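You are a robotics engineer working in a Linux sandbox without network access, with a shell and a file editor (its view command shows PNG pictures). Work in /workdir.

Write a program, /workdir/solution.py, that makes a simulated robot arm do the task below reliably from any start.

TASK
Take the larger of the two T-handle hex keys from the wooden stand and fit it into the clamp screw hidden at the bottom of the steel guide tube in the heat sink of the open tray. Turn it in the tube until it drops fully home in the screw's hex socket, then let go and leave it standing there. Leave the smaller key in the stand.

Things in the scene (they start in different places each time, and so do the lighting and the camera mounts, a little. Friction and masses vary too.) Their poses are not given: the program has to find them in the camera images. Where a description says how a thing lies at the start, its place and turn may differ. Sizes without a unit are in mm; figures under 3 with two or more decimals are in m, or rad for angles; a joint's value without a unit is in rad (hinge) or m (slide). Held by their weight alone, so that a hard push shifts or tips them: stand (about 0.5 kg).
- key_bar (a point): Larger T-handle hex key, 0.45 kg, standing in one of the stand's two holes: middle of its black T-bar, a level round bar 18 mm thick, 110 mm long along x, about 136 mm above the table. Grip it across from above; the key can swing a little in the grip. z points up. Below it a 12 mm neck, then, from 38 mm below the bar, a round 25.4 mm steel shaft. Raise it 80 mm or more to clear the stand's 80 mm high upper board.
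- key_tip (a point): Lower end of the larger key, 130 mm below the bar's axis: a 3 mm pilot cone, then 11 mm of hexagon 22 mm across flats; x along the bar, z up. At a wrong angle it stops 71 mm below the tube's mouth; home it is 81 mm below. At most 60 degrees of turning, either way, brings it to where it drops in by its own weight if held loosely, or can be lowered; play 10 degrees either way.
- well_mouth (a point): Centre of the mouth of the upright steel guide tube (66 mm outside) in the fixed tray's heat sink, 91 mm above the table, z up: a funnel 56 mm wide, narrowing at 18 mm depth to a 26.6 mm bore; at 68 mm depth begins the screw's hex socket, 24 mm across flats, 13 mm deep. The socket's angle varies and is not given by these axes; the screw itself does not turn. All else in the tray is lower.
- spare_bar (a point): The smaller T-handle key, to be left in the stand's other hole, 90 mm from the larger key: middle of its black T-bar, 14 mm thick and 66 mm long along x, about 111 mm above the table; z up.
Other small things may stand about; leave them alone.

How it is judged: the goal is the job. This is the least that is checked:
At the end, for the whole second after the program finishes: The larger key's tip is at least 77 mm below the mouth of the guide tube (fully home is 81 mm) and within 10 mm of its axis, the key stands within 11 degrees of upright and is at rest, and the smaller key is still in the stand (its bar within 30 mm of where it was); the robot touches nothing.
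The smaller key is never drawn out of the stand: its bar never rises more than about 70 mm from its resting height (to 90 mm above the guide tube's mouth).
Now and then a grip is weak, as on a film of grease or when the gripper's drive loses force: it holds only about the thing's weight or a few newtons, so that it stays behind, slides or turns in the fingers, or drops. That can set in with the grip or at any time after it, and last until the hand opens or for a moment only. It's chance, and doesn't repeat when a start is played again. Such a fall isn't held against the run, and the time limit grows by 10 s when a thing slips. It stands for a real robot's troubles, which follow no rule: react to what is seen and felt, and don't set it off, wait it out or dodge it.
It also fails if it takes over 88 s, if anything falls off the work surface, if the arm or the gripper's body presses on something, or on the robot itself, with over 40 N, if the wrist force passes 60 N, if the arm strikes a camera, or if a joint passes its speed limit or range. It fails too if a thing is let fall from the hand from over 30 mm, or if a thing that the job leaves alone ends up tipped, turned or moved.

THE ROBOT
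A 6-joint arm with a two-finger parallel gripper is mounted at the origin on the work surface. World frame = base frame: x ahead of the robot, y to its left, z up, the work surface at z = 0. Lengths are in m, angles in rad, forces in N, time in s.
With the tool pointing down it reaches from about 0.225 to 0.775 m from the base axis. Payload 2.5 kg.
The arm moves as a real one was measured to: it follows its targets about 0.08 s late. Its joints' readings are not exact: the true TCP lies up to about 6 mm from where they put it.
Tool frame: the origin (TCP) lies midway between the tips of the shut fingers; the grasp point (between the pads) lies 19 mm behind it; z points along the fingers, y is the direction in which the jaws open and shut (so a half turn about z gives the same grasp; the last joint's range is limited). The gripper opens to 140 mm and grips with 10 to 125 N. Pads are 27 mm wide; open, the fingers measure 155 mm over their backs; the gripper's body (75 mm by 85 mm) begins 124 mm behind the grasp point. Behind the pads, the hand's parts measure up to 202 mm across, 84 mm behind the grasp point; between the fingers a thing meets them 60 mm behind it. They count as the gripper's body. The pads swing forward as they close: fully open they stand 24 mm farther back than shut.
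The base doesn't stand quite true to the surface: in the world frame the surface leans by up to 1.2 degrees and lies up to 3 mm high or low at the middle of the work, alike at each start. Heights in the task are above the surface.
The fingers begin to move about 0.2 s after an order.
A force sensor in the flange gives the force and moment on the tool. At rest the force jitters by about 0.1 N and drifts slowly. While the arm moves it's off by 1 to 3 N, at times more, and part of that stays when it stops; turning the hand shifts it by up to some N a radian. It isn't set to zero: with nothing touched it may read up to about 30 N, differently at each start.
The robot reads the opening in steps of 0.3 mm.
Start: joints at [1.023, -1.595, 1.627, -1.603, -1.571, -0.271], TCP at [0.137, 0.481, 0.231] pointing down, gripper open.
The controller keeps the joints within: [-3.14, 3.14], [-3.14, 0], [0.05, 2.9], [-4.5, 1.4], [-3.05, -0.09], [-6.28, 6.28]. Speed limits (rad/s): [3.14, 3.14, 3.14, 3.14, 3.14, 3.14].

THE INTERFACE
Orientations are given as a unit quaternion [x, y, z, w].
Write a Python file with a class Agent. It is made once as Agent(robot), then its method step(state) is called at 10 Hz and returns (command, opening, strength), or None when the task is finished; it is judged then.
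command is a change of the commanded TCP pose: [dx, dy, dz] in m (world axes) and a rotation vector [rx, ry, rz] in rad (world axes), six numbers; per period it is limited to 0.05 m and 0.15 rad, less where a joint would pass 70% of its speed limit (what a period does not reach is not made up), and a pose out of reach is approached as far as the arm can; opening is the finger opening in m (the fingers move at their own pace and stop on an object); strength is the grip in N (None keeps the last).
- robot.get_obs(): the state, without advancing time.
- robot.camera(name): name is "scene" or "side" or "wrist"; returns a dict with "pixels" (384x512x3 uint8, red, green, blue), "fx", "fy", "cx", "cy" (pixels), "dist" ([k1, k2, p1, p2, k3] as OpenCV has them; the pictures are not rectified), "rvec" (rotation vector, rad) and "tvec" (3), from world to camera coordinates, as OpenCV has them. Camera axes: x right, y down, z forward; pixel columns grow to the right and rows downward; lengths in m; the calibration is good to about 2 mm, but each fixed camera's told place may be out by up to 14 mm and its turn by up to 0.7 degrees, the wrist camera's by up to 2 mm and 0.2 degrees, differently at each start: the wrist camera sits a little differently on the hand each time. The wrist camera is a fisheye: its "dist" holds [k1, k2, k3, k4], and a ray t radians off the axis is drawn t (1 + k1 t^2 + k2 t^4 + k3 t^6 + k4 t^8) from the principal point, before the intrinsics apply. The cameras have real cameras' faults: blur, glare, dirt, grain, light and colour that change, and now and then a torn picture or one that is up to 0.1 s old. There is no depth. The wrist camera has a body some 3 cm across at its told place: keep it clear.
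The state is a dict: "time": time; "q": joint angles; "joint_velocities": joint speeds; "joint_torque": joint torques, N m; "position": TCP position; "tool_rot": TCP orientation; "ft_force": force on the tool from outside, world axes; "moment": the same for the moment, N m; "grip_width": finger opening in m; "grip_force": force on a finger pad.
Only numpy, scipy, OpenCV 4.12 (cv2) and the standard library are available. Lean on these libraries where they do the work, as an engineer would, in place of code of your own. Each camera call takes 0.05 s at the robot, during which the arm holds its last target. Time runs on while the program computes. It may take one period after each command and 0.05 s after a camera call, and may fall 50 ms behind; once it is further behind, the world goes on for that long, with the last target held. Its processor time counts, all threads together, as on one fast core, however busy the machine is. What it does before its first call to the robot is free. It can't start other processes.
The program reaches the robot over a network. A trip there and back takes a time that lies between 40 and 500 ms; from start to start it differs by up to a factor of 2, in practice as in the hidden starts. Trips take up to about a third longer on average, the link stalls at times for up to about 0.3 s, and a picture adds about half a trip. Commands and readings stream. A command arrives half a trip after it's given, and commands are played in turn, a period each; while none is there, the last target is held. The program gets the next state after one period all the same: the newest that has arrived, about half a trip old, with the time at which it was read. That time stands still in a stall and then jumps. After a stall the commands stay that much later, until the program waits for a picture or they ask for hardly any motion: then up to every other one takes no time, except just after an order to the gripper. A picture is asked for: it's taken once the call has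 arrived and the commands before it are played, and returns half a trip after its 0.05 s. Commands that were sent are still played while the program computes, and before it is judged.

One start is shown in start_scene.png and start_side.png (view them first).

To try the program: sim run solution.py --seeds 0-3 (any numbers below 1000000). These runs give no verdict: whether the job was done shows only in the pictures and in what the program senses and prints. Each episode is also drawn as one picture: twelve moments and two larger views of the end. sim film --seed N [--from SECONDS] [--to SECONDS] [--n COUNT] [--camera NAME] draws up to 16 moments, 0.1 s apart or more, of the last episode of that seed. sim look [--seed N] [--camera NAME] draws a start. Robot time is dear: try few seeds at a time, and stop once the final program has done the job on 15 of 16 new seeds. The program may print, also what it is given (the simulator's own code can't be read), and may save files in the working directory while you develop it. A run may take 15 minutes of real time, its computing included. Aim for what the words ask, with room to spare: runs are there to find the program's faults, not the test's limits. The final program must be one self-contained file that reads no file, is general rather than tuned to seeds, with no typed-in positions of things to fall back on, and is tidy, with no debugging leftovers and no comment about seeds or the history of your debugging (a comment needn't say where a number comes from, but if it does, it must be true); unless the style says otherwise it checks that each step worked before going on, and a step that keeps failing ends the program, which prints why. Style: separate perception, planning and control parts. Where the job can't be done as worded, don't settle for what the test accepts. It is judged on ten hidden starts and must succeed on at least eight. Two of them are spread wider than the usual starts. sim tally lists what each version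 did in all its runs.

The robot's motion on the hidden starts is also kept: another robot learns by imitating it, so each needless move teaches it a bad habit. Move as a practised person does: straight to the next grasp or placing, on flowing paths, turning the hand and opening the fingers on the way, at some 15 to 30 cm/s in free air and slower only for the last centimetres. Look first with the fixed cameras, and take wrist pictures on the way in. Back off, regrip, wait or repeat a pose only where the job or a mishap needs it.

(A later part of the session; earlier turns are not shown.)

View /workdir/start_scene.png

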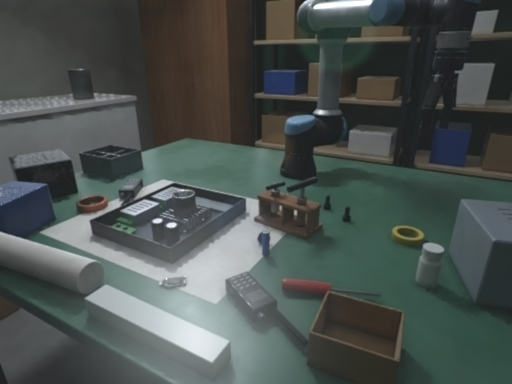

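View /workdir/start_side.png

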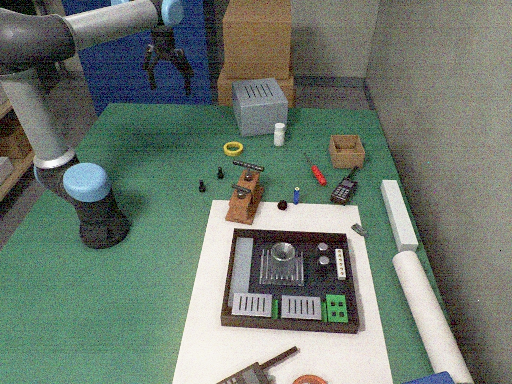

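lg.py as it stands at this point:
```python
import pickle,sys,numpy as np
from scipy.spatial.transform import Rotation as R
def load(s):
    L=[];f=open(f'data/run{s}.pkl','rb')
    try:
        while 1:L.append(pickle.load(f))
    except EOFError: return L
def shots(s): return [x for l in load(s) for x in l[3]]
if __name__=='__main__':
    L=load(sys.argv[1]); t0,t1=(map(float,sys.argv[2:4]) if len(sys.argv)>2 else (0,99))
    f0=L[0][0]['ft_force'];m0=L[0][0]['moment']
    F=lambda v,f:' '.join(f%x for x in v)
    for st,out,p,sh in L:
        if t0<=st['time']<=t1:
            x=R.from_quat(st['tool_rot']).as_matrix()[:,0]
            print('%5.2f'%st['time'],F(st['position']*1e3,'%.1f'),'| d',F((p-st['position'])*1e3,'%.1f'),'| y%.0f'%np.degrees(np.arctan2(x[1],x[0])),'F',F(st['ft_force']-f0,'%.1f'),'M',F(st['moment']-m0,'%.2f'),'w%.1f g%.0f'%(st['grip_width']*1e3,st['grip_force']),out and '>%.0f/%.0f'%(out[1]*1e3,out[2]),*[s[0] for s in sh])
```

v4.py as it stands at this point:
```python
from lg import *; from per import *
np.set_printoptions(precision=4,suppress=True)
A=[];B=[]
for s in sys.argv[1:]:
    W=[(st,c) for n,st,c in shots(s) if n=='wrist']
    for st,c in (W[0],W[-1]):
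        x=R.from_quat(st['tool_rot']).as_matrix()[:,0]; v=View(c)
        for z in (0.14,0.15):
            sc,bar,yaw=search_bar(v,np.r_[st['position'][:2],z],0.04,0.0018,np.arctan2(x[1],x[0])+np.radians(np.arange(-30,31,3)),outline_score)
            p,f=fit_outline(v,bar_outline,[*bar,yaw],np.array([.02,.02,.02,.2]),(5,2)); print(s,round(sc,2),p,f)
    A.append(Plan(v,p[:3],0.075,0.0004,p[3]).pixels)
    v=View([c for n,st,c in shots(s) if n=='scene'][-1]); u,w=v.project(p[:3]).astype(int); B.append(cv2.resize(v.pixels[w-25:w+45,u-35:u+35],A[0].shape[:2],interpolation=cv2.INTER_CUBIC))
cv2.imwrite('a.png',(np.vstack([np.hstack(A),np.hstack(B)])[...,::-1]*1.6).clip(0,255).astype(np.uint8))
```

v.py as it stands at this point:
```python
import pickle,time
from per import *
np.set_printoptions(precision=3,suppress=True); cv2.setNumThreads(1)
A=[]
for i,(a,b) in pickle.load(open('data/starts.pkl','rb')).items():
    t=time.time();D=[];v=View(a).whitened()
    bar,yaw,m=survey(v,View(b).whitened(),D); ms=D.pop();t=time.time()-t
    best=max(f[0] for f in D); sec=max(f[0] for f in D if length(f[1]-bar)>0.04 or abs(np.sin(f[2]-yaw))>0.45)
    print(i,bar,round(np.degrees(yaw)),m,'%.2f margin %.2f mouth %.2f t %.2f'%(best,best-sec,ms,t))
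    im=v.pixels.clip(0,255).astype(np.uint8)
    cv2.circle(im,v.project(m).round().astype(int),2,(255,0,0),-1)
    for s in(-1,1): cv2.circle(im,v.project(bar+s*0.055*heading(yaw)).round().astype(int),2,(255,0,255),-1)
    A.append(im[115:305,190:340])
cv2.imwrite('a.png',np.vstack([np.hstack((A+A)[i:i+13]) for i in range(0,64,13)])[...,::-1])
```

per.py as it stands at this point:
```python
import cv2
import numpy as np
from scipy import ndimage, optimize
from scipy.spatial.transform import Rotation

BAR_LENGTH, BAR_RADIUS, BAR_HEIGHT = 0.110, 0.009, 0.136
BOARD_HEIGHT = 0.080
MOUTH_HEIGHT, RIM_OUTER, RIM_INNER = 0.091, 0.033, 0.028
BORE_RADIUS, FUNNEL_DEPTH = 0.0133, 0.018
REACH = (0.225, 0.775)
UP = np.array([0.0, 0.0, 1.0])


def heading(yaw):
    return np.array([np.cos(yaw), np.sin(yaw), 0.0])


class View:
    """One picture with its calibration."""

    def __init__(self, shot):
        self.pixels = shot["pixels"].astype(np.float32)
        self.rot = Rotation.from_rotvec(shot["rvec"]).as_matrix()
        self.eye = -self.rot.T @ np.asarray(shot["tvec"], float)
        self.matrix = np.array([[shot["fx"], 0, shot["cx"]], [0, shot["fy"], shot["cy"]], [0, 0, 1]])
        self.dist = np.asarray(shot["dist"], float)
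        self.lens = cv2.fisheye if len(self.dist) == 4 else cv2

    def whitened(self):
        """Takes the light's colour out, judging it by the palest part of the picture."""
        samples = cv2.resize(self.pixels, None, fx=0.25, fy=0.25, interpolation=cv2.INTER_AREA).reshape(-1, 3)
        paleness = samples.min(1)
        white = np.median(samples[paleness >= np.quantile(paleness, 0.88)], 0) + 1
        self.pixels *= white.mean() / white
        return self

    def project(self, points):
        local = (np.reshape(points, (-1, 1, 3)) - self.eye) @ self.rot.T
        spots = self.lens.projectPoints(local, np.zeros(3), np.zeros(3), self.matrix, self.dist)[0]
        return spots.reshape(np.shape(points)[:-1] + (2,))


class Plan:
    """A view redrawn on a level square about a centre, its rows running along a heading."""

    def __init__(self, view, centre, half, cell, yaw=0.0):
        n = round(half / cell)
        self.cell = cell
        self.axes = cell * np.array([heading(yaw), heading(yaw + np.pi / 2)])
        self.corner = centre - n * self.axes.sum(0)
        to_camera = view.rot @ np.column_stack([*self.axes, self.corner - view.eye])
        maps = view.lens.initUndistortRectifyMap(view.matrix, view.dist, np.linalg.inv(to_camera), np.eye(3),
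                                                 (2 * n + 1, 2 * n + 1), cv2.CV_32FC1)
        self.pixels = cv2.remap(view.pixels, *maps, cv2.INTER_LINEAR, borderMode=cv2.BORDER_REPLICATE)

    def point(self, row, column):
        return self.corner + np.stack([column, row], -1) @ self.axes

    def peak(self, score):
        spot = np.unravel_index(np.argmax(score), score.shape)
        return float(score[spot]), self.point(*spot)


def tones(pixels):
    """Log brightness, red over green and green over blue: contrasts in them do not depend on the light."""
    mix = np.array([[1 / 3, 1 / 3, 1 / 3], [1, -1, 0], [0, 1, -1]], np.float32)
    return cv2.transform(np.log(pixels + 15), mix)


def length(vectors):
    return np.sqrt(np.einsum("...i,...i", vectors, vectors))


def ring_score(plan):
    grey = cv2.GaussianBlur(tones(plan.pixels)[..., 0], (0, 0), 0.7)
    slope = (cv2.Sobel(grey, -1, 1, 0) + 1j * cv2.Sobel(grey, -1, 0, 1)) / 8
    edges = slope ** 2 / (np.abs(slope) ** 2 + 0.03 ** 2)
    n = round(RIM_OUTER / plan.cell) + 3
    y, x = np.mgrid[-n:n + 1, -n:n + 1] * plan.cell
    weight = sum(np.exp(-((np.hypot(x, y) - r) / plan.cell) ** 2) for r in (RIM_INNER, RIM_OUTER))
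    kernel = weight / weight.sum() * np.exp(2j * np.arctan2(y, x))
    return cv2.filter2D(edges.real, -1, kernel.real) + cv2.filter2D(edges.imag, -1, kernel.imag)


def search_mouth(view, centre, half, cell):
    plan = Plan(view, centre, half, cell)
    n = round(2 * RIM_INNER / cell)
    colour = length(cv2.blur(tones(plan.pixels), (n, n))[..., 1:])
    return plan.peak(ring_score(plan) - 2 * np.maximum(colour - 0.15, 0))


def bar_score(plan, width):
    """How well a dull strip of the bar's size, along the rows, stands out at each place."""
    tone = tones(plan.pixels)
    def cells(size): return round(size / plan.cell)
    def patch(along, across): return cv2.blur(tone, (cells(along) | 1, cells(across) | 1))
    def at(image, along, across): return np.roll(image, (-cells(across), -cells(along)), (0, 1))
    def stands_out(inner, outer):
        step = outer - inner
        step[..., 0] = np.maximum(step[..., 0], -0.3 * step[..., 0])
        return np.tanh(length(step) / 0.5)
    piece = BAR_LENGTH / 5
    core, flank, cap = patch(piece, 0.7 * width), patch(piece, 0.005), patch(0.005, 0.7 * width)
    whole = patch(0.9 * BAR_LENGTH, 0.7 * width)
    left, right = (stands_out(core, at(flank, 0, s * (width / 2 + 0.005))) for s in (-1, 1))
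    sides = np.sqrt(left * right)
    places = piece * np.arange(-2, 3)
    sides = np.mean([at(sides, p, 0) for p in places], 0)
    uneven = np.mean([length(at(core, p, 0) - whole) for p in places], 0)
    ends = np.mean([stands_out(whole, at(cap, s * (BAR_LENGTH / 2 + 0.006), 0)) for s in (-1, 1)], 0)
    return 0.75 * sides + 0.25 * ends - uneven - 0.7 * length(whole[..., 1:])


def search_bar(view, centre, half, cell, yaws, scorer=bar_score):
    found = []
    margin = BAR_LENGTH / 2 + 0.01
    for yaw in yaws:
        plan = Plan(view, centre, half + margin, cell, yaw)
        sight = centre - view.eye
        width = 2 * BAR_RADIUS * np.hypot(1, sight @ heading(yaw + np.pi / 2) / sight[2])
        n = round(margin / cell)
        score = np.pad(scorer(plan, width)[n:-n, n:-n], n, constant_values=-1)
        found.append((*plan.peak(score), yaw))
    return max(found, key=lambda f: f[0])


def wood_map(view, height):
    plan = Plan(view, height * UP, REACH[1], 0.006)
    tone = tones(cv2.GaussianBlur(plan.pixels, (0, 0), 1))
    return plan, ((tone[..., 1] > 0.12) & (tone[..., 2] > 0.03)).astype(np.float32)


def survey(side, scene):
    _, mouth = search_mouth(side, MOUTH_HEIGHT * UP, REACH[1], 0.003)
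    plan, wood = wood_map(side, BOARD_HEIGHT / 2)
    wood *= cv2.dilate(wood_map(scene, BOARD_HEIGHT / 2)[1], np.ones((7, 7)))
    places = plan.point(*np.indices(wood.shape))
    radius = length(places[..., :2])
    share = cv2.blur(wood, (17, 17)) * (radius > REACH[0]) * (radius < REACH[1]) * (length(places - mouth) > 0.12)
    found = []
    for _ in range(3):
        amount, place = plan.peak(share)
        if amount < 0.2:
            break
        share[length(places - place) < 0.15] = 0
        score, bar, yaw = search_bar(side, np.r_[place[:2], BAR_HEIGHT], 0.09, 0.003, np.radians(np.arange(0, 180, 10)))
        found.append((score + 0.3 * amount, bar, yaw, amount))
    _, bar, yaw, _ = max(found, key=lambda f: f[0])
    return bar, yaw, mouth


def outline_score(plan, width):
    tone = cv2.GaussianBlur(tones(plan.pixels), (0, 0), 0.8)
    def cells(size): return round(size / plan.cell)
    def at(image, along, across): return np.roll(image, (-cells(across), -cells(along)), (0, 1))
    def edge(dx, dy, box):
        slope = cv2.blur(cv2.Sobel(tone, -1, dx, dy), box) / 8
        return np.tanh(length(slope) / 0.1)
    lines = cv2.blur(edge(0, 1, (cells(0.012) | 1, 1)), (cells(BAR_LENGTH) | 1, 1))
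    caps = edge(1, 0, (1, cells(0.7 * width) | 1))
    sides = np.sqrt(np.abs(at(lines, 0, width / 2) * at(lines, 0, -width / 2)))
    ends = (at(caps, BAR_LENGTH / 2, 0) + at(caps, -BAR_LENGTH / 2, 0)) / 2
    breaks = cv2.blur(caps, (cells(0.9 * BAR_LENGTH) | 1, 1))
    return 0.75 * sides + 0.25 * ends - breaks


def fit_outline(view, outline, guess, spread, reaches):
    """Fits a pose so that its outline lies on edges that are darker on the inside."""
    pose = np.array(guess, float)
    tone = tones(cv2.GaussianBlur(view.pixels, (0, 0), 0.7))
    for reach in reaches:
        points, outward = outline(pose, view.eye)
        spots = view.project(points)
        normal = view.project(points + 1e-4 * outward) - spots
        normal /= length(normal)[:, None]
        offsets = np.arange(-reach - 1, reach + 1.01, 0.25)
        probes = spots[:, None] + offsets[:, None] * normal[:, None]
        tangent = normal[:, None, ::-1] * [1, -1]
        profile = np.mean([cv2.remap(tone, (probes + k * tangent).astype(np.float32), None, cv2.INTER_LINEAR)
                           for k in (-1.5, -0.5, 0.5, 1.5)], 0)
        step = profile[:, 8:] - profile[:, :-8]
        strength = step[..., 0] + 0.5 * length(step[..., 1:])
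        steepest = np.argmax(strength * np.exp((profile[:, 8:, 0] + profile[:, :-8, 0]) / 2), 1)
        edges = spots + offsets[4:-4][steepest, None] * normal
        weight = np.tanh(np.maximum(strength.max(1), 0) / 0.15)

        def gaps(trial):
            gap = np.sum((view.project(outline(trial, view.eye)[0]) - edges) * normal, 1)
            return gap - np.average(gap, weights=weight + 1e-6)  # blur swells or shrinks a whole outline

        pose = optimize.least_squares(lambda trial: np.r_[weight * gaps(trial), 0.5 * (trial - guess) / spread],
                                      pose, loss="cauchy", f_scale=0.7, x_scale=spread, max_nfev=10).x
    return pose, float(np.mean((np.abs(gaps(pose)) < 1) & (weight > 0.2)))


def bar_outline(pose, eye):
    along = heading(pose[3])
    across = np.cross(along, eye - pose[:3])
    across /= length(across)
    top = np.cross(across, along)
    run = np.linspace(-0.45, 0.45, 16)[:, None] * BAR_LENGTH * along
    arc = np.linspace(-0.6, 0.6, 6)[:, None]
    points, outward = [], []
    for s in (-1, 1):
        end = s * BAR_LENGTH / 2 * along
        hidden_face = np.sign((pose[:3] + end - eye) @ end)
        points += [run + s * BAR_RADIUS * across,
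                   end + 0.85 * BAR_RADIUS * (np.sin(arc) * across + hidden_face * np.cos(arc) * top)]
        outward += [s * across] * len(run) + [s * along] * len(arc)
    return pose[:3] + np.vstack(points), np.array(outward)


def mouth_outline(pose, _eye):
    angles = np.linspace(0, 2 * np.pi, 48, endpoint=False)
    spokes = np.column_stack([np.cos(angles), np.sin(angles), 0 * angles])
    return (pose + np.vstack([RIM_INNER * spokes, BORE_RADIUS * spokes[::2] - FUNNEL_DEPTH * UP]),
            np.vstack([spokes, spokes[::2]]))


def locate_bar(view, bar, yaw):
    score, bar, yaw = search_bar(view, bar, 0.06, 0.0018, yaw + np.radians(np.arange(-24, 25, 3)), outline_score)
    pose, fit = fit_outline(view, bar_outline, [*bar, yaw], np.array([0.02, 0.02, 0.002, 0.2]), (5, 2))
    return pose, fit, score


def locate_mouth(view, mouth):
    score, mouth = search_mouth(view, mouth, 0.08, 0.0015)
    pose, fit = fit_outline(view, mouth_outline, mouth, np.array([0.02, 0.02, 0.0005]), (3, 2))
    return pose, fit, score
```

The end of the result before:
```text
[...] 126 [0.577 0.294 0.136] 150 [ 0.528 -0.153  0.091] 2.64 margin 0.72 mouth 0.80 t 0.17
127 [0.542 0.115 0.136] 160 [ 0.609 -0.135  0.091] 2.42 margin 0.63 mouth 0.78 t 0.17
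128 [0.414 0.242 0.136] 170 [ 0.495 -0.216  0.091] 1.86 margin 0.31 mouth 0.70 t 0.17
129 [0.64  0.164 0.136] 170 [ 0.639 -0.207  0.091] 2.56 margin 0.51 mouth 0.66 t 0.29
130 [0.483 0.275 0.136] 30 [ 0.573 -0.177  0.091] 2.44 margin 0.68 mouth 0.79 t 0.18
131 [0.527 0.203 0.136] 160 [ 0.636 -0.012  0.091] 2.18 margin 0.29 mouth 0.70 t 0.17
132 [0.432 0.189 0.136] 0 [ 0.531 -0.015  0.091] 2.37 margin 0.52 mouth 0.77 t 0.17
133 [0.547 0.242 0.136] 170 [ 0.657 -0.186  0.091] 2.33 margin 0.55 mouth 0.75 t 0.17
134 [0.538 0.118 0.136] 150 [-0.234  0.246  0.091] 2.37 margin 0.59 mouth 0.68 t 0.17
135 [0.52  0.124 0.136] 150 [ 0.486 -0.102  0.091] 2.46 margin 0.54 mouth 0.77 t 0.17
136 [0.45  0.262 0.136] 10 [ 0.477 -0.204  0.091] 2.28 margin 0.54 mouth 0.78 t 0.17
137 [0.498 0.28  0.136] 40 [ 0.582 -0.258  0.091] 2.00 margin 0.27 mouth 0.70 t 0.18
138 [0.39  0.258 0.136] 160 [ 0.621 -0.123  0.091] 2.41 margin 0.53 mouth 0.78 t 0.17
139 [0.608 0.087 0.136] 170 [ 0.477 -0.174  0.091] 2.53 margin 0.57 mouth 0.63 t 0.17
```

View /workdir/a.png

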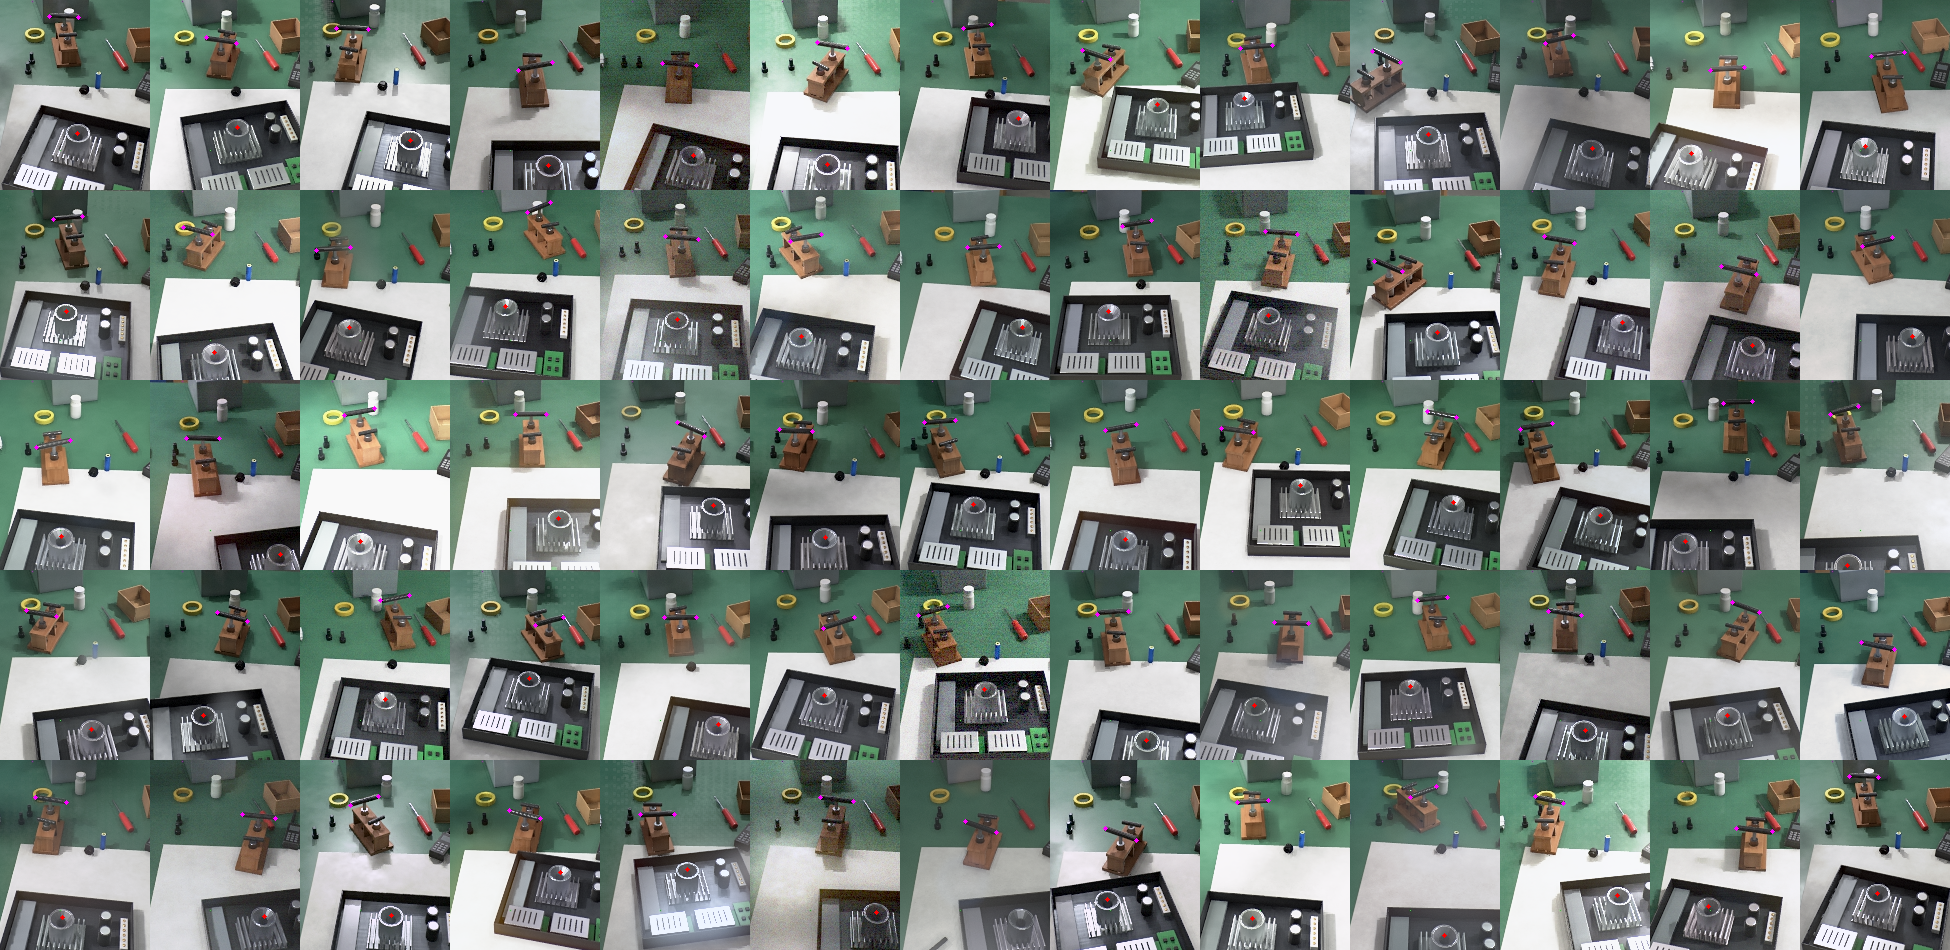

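```bash
cd /workdir; cat > v7.py <<'E'
from lg import *; from per import *
np.set_printoptions(precision=3,suppress=True)
out=[]
for i,(a,b) in pickle.load(open('data/starts.pkl','rb')).items():
    v=View(a).whitened(); plan=Plan(v,MOUTH_HEIGHT*UP,0.775,0.003); t=tones(plan.pixels)
    P=plan.point(*np.indices(t.shape[:2])); r=length(P[...,:2]); ok=(r>0.225)&(r<0.775)&(P[...,0]>0)
    row=[i]
    for n in (19,41):
        sc=ring_score(plan)-2*np.maximum(length(cv2.blur(t,(n,n))[...,1:])-0.15,0); sc[~ok]=-1
        s,p=plan.peak(sc); sc[length(P-p)<0.05]=-1; s2,p2=plan.peak(sc); row+=[round(s-s2,2),round(s,2),p,p2]
    out.append(row)
for r in sorted(out,key=lambda r:r[1])[:8]: print(*r)
print(sorted(r[5] for r in out)[:8])
for s in range(13,24):
    L=load(s); g=[(l[0]['time'],l[0]['grip_force'],l[0]['grip_width'],l[0]['ft_force'][2]-L[0][0]['ft_force'][2]) for l in L if l[0]['grip_width']<0.02][3:-1]; g=np.array(g)
    print(s,g.min(0),g.max(0))
E
python3 v7.py
python3 - <<'E'
s=open('per.py').read()
s=s.replace('''        strength = step[..., 0] + 0.5 * length(step[..., 1:])
        steepest = np.argmax(strength * np.exp((profile[:, 8:, 0] + profile[:, :-8, 0]) / 2), 1)
''','''        strength = np.maximum(step[..., 0], -0.5 * step[..., 0]) + 0.5 * length(step[..., 1:])
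        steepest = np.argmax(strength * np.exp((profile[:, 8:, 0] + profile[:, :-8, 0]) / 4 - 1.5 * (offsets[4:-4] / reach) ** 2), 1)
''')
open('per.py','w').write(s)
E
cat > v4.py <<'E'
from lg import *; from per import *
np.set_printoptions(precision=1,suppress=True)
for s in sys.argv[1:]:
    W=[(st,c) for n,st,c in shots(s) if n=='wrist']; o=[]
    for (st,c),z in ((W[0],.136),(W[-1],.142),(W[-1],.152)):
        x=R.from_quat(st['tool_rot']).as_matrix()[:,0]; v=View(c)
        sc,bar,yaw=search_bar(v,np.r_[st['position'][:2],z],0.04,0.0018,np.arctan2(x[1],x[0])+np.radians(np.arange(-30,31,3)),outline_score)
        p,f=fit_outline(v,bar_outline,[*bar,yaw],np.array([.02,.02,.005,.2]),(4,2,2)); o+=[(p[:3]-bar*[1,1,0])*1e3,round(f,2)]
    print(s,*o)
E
python3 v4.py 1 2 3 $(seq 13 23)
```

```text
103 0.07 0.64 [ 0.645 -0.204  0.091] [ 0.612 -0.378  0.091] 0.07 0.64 [ 0.645 -0.204  0.091] [ 0.612 -0.378  0.091]
123 0.08 0.62 [ 0.48  -0.138  0.091] [ 0.498 -0.312  0.091] 0.08 0.62 [ 0.48  -0.138  0.091] [ 0.498 -0.312  0.091]
139 0.09 0.63 [ 0.477 -0.174  0.091] [ 0.483 -0.342  0.091] 0.09 0.63 [ 0.477 -0.174  0.091] [ 0.483 -0.342  0.091]
129 0.11 0.66 [ 0.639 -0.207  0.091] [ 0.678 -0.366  0.091] 0.11 0.66 [ 0.639 -0.207  0.091] [ 0.678 -0.366  0.091]
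134 0.11 0.63 [ 0.639 -0.195  0.091] [ 0.678 -0.36   0.091] 0.11 0.63 [ 0.639 -0.195  0.091] [ 0.678 -0.36   0.091]
128 0.12 0.7 [ 0.495 -0.216  0.091] [ 0.555 -0.384  0.091] 0.12 0.7 [ 0.495 -0.216  0.091] [ 0.555 -0.384  0.091]
1 0.13 0.7 [ 0.564 -0.099  0.091] [ 0.543 -0.276  0.091] 0.13 0.7 [ 0.564 -0.099  0.091] [ 0.543 -0.276  0.091]
137 0.13 0.7 [ 0.582 -0.258  0.091] [ 0.54  -0.423  0.091] 0.13 0.7 [ 0.582 -0.258  0.091] [ 0.54  -0.423  0.091]
[0.07, 0.07, 0.08, 0.09, 0.09, 0.11, 0.11, 0.12]
13 [ 5.342 25.462  0.015 -5.856] [11.    59.968  0.016  6.044]
14 [ 5.017 59.083  0.015 -6.331] [10.642 59.472  0.015  0.007]
15 [ 4.858 58.954  0.015 -5.811] [ 9.783 59.01   0.015 -2.952]
16 [ 4.867 59.209  0.015 -7.643] [10.425 59.394  0.015 -3.178]
17 [ 5.442 59.259  0.015 -7.012] [10.375 60.025  0.015  1.763]
18 [ 5.1   59.04   0.015 -6.954] [10.267 59.096  0.015 -3.022]
19 [ 5.558 59.155  0.015 -7.849] [10.658 59.953  0.015  1.998]
20 [ 5.033 59.382  0.015 -5.056] [10.267 59.429  0.015 -0.508]
21 [ 5.15  59.347  0.015 -5.351] [10.108 59.374  0.015 -2.455]
22 [ 5.95  58.723  0.016 -5.932] [11.025 59.603  0.016  4.438]
23 [ 5.05  58.989  0.015 -6.774] [10.125 59.046  0.015 -3.616]
1 [  3.6  -2.6 149.2] 0.93 [  1.1  -1.3 143.8] 1.0 [  0.5  -0.1 154. ] 0.98
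2 [  2.   -0.2 139.3] 0.98 [  1.7  -0.3 143.2] 1.0 [ -1.2   1.5 143.9] 0.95
3 [  1.9   0.9 138.5] 1.0 [  2.9  -0.9 145.1] 1.0 [  2.4  -0.5 157.4] 0.93
13 [  1.6   0.8 138.6] 1.0 [  1.8  -0.5 144.6] 1.0 [ -1.6  -0.2 145.2] 1.0
14 [  1.8  -0.8 139. ] 1.0 [  3.7  -0.3 145.3] 0.93 [  3.4  -0.5 161.5] 0.91
15 [  1.2   0.2 140.1] 1.0 [  1.6  -0.2 144.8] 1.0 [  3.7  -0.5 162.5] 0.98
16 [  1.8   1.4 139.6] 1.0 [  2.4   1.5 144.3] 0.98 [ -1.1   0.3 145.5] 0.98
17 [  2.   -1.  140.7] 1.0 [  1.2  -0.7 145. ] 0.98 [  1.   -0.7 149.5] 0.91
18 [  1.5   0.4 138.8] 1.0 [  1.9   0.4 143.4] 1.0 [ -1.5  -0.7 143.7] 1.0
19 [  1.   -0.  139.3] 1.0 [  0.9   0.2 142.8] 0.98 [ -1.2   1.2 142.8] 0.95
20 [  1.5  -0.8 139.9] 1.0 [  0.9  -0.7 144.9] 1.0 [  2.5   0.7 152.7] 1.0
21 [  2.1  -0.5 139.2] 1.0 [  2.7  -1.5 154.3] 1.0 [  3.8   0.1 157.4] 0.95
22 [  1.6  -0.9 137.6] 1.0 [  1.3  -1.5 142.7] 0.95 [  1.7  -3.1 158.8] 0.98
23 [  2.2  -0.8 141.1] 1.0 [  4.3  -0.3 154.6] 1.0 [  2.5  -0.1 154.2] 0.98
```

```bash
cd /workdir; python3 - <<'E'
s=open('per.py').read()
s=s.replace("        weight = np.tanh(","        DBG.append(edges)\n        weight = np.tanh(")+"\nDBG=[]\n"
open('per_dbg.py','w').write(s)
E
cat > v8.py <<'E'
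from lg import *; from per_dbg import *
A=[]
for s,k,z in ((1,0,.136),(21,-1,.142),(23,-1,.142),(15,-1,.152)):
    st,c=[(st,c) for n,st,c in shots(s) if n=='wrist'][k]
    x=R.from_quat(st['tool_rot']).as_matrix()[:,0]; v=View(c)
    sc,bar,yaw=search_bar(v,np.r_[st['position'][:2],z],0.04,0.0018,np.arctan2(x[1],x[0])+np.radians(np.arange(-30,31,3)),outline_score)
    p,f=fit_outline(v,bar_outline,[*bar,yaw],np.array([.02,.02,.005,.2]),(4,2,2))
    u,w=v.project(bar).astype(int); im=cv2.resize((v.pixels[w-85:w+85,u-35:u+35]*1.6).clip(0,255).astype(np.uint8),None,fx=6,fy=6,interpolation=cv2.INTER_CUBIC)
    for E,col in ((DBG[-1],(255,0,0)),(v.project(bar_outline(p,v.eye)[0]),(0,255,0))):
        for e in E: cv2.circle(im,((e-[u-35,w-85]+.5)*6).astype(int),2,col,-1)
    A.append(im)
cv2.imwrite('a.png',np.hstack(A)[...,::-1])
E
python3 v8.py; python3 lg.py 13 5 11.5 | cut -d'|' -f1,3 | awk 'NR%3==0'
```

View /workdir/a.png

```text
 5.25 507.5 380.5 112.4 | y13 F 2.0 2.4 2.5 M 0.22 0.25 -0.73 w15.3 g60 >0/60
 5.54 507.0 380.3 113.7 | y13 F 2.2 2.0 -4.1 M 0.24 0.19 -0.71 w15.3 g59 >0/60
 5.84 507.1 380.3 140.8 | y13 F 2.2 3.5 -3.8 M 0.24 0.20 -0.74 w15.3 g59 >0/60
 6.14 507.3 380.4 187.5 | y13 F 2.7 2.3 -3.9 M 0.23 0.22 -0.72 w15.3 g59 >0/60
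 6.44 507.0 373.7 230.2 | y13 F 2.9 3.1 -2.9 M 0.56 0.20 -0.73 w15.3 g59 >0/60
 6.73 504.3 323.3 243.3 | y13 F 0.9 1.7 -4.6 M 0.39 0.23 -0.73 w15.3 g59 >0/60
 7.04 500.0 244.2 239.2 | y13 F 3.1 -6.4 -4.2 M -1.10 0.29 -0.70 w15.3 g59 >0/60
 7.35 497.1 189.9 236.2 | y13 F 2.0 0.5 -2.7 M 0.24 0.24 -0.73 w15.3 g59 >0/60
 7.63 493.1 115.1 232.1 | y13 F 1.3 1.8 -3.3 M 0.23 0.22 -0.73 w15.3 g59 >0/60
 7.94 488.8 36.7 227.7 | y13 F 2.0 0.2 -3.3 M -0.08 0.23 -0.74 w15.3 g59 >0/60 wrist
 8.80 486.7 0.8 225.7 | y13 F 2.7 2.9 -3.6 M 0.21 0.20 -0.74 w15.3 g59 >0/60
 9.10 493.2 -16.1 222.7 | y13 F 1.3 2.4 -3.2 M 0.35 0.25 -0.75 w15.3 g59 >0/60
 9.38 506.3 -51.4 214.7 | y13 F 1.5 1.8 -3.2 M -0.05 0.10 -0.74 w15.3 g59 >0/60
 9.69 509.2 -59.0 199.0 | y13 F 2.4 1.4 -2.7 M 0.21 0.22 -0.70 w15.3 g59 >0/14
10.00 509.2 -59.0 181.1 | y13 F 1.9 2.3 -3.2 M 0.20 0.21 -0.73 w15.3 g59 >0/14
10.29 509.3 -59.0 164.3 | y13 F 2.9 2.4 -2.4 M 0.14 -0.22 -0.74 w15.3 g59 >0/14
10.58 509.3 -59.0 147.3 | y13 F 3.5 1.4 -2.3 M 0.17 -0.21 -0.71 w15.3 g59 >22/14
10.90 509.4 -59.1 131.3 | y13 F 2.5 2.7 3.2 M 0.33 0.34 -0.83 w16.4 g25 >22/14
11.20 509.4 -59.0 129.2 | y13 F 2.3 2.1 0.2 M 0.18 0.22 -0.73 w22.0 g0 >22/14
11.49 509.4 -59.0 129.1 | y13 F 2.0 2.5 0.7 M 0.29 0.20 -0.73 w22.0 g0 >22/14
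```

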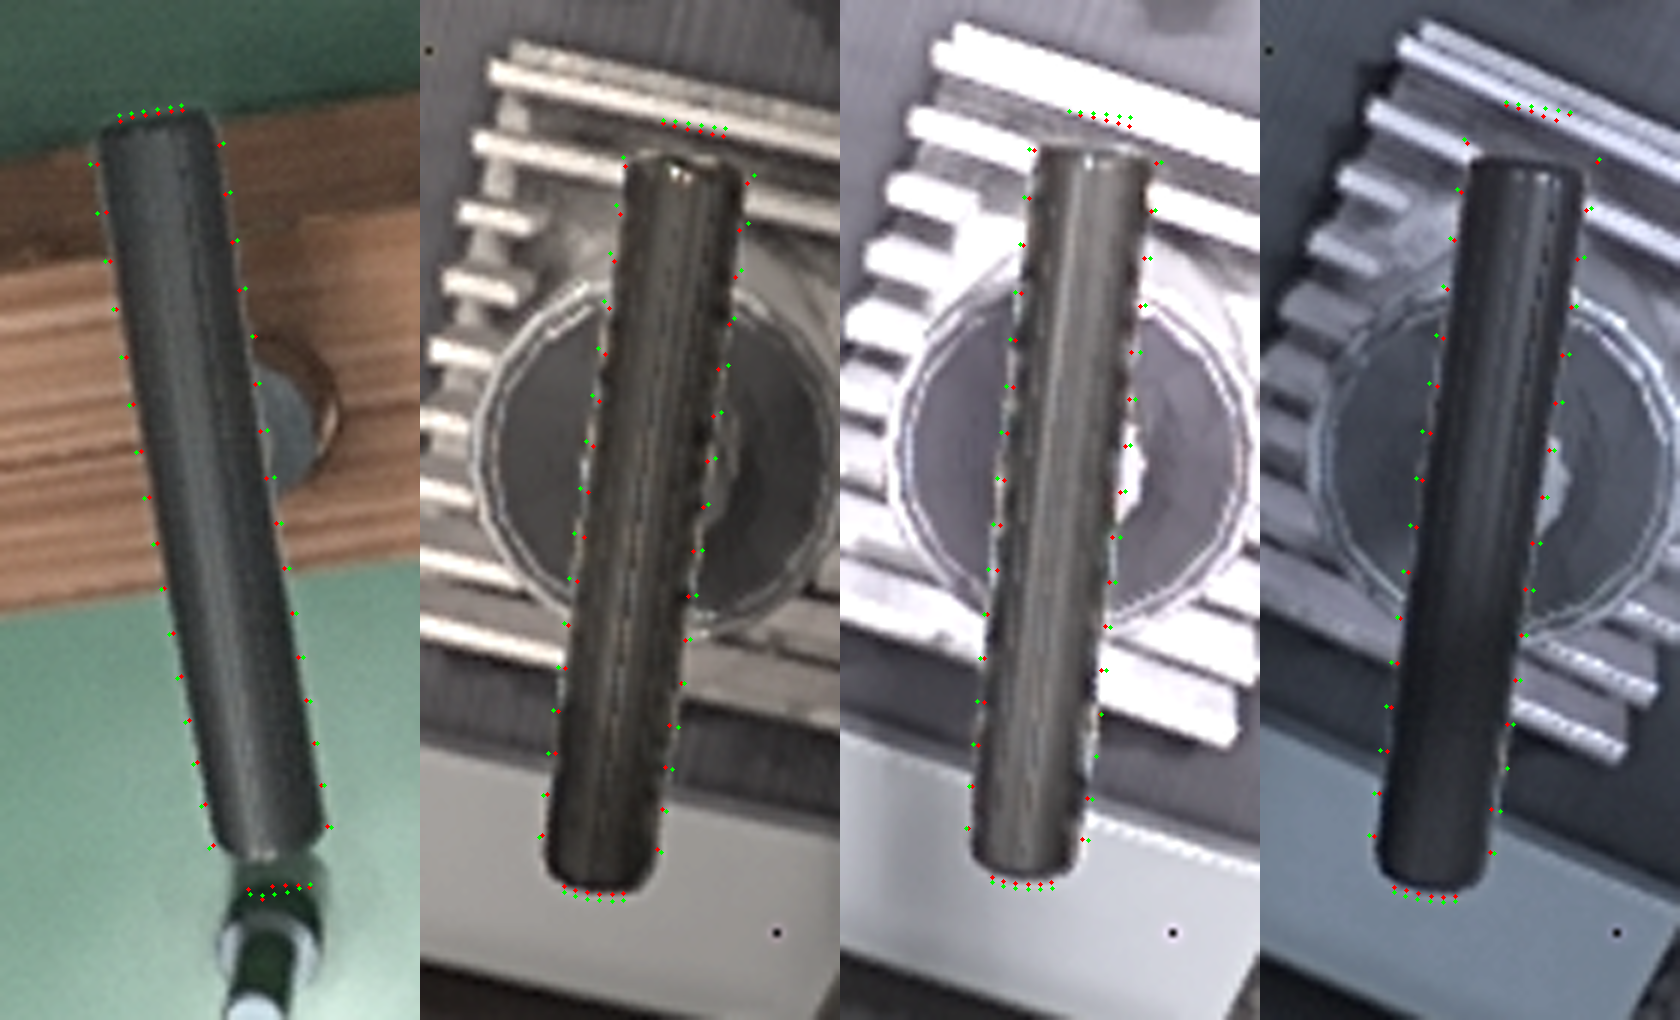

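```bash
cd /workdir; python3 - <<'E'
s=open('per.py').read()
a=s.index("        steepest = "); b=s.index("        edges = spots")
s=s[:a]+'''        peaks = strength == ndimage.maximum_filter1d(strength, 13, axis=1)
        steepest = np.argmax(peaks & (strength >= 0.3 * strength.max(1, keepdims=True)), 1)
'''+s[b:]
a=s.index("    weight = sum(np.exp"); b=s.index("def search_mouth")
s=s[:a]+'''    def agreement(field, radii, order):
        weight = sum(np.exp(-((np.hypot(x, y) - r) / plan.cell) ** 2) for r in radii)
        kernel = weight / weight.sum() * np.exp(1j * order * np.arctan2(y, x))
        return cv2.filter2D(field.real, -1, kernel.real) + cv2.filter2D(field.imag, -1, kernel.imag)
    unit = slope / np.hypot(np.abs(slope), 0.03)
    return (agreement(unit ** 2, (RIM_INNER, RIM_OUTER), 2) + agreement(unit, (RIM_INNER - plan.cell / 2,), 1)) / 2


'''+s[b:]
open('per.py','w').write(s)
E
sed -i 's/(4,2,2)/(6,2,2)/' v4.py; python3 v4.py 1 2 3 $(seq 13 23); python3 v7.py | head -9
python3 - <<'E'
from lg import *; from per import *
for s in [1,2,3,*range(13,24)]:
    st,c=[(st,c) for n,st,c in shots(s) if n=='wrist'][1]
    plan=Plan(View(c),np.r_[st['position'][:2],0.091],0.25,0.002); sc=ring_score(plan); P=plan.point(*np.indices(sc.shape))
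    a,p=plan.peak(sc); sc[length(P-p)<0.012]=-1; print(s,round(a,2),round(sc.max(),2),length(p-st['position']).round(3))
E
```

```text
1 [  3.4  -0.2 135.7] 0.95 [  1.5  -0.6 137.6] 0.95 [  1.2   1.1 144.5] 0.98
2 [  2.5  -0.5 140.3] 0.98 [  4.3  -5.2 156.8] 0.77 [ -1.3   1.6 142.9] 0.95
3 [  1.8   0.9 137.8] 1.0 [  2.9  -0.7 144.7] 1.0 [ -2.    1.9 145. ] 1.0
13 [  1.7   0.8 141.5] 1.0 [  1.8  -0.4 144.4] 1.0 [ -1.2  -0.2 146.6] 1.0
14 [  1.6  -0.5 137.6] 0.98 [  3.4  -0.1 144.4] 0.93 [  3.3  -0.5 162. ] 0.91
15 [  1.3   0.2 140.4] 1.0 [  1.9  -0.1 145.4] 1.0 [ -3.5  -0.5 145.2] 1.0
16 [  1.8   1.5 138.9] 0.93 [  2.5   1.6 144. ] 1.0 [ -0.9   0.3 147.5] 0.98
17 [  2.2  -1.2 140.6] 1.0 [  5.   -3.4 157.7] 0.93 [  0.   -0.1 147.6] 0.98
18 [  1.6   0.3 138.1] 1.0 [  2.    0.5 143.3] 1.0 [ -1.3  -0.6 143.3] 1.0
19 [  1.1  -0.2 140. ] 1.0 [  0.5   0.2 141.6] 1.0 [ -1.6   1.4 142.2] 1.0
20 [  1.4  -0.8 139.1] 0.98 [  0.9  -0.7 144.9] 1.0 [ -0.9   1.2 144.7] 1.0
21 [  2.1  -0.5 138.4] 1.0 [ -2.1  -0.6 143. ] 1.0 [ -1.8   1.1 143.3] 1.0
22 [  1.5  -0.9 136.8] 1.0 [  0.3  -2.4 144.2] 0.84 [ -0.2  -1.2 158.4] 0.77
23 [  2.2  -0.8 141.1] 1.0 [ -0.1   0.  144. ] 1.0 [ -1.9  -0.  143.6] 1.0
108 0.0 0.63 [ 0.546 -0.066  0.091] [0.738 0.045 0.091] 0.0 0.63 [ 0.546 -0.066  0.091] [0.738 0.045 0.091]
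111 0.0 0.41 [ 0.573 -0.027  0.091] [ 0.768 -0.099  0.091] 0.0 0.41 [ 0.573 -0.027  0.091] [ 0.768 -0.099  0.091]
120 0.0 0.51 [ 0.666 -0.111  0.091] [ 0.504 -0.123  0.091] 0.0 0.51 [ 0.666 -0.111  0.091] [ 0.504 -0.123  0.091]
101 0.01 0.41 [ 0.642 -0.171  0.091] [ 0.549 -0.501  0.091] 0.01 0.41 [ 0.642 -0.171  0.091] [ 0.549 -0.501  0.091]
102 0.01 0.47 [ 0.483 -0.213  0.091] [ 0.639 -0.177  0.091] 0.01 0.47 [ 0.483 -0.213  0.091] [ 0.639 -0.177  0.091]
12 0.02 0.5 [ 0.657 -0.117  0.091] [0.72  0.102 0.091] 0.06 0.5 [ 0.657 -0.117  0.091] [0.72  0.099 0.091]
110 0.02 0.45 [ 0.618 -0.036  0.091] [ 0.723 -0.108  0.091] 0.02 0.45 [ 0.618 -0.036  0.091] [ 0.723 -0.108  0.091]
129 0.02 0.44 [ 0.636 -0.21   0.091] [0.618 0.081 0.091] 0.01 0.45 [0.618 0.081 0.091] [ 0.636 -0.21   0.091]
[0.0, 0.0, 0.0, 0.01, 0.01, 0.01, 0.01, 0.02]
1 0.69 0.38 0.135
2 0.57 0.38 0.144
3 0.59 0.44 0.139
13 0.61 0.48 0.148
14 0.63 0.34 0.142
15 0.76 0.37 0.146
16 0.79 0.39 0.143
17 0.66 0.49 0.144
18 0.7 0.32 0.154
19 0.78 0.42 0.145
20 0.76 0.39 0.141
21 0.7 0.4 0.142
22 0.48 0.48 0.293
23 0.73 0.44 0.142
```

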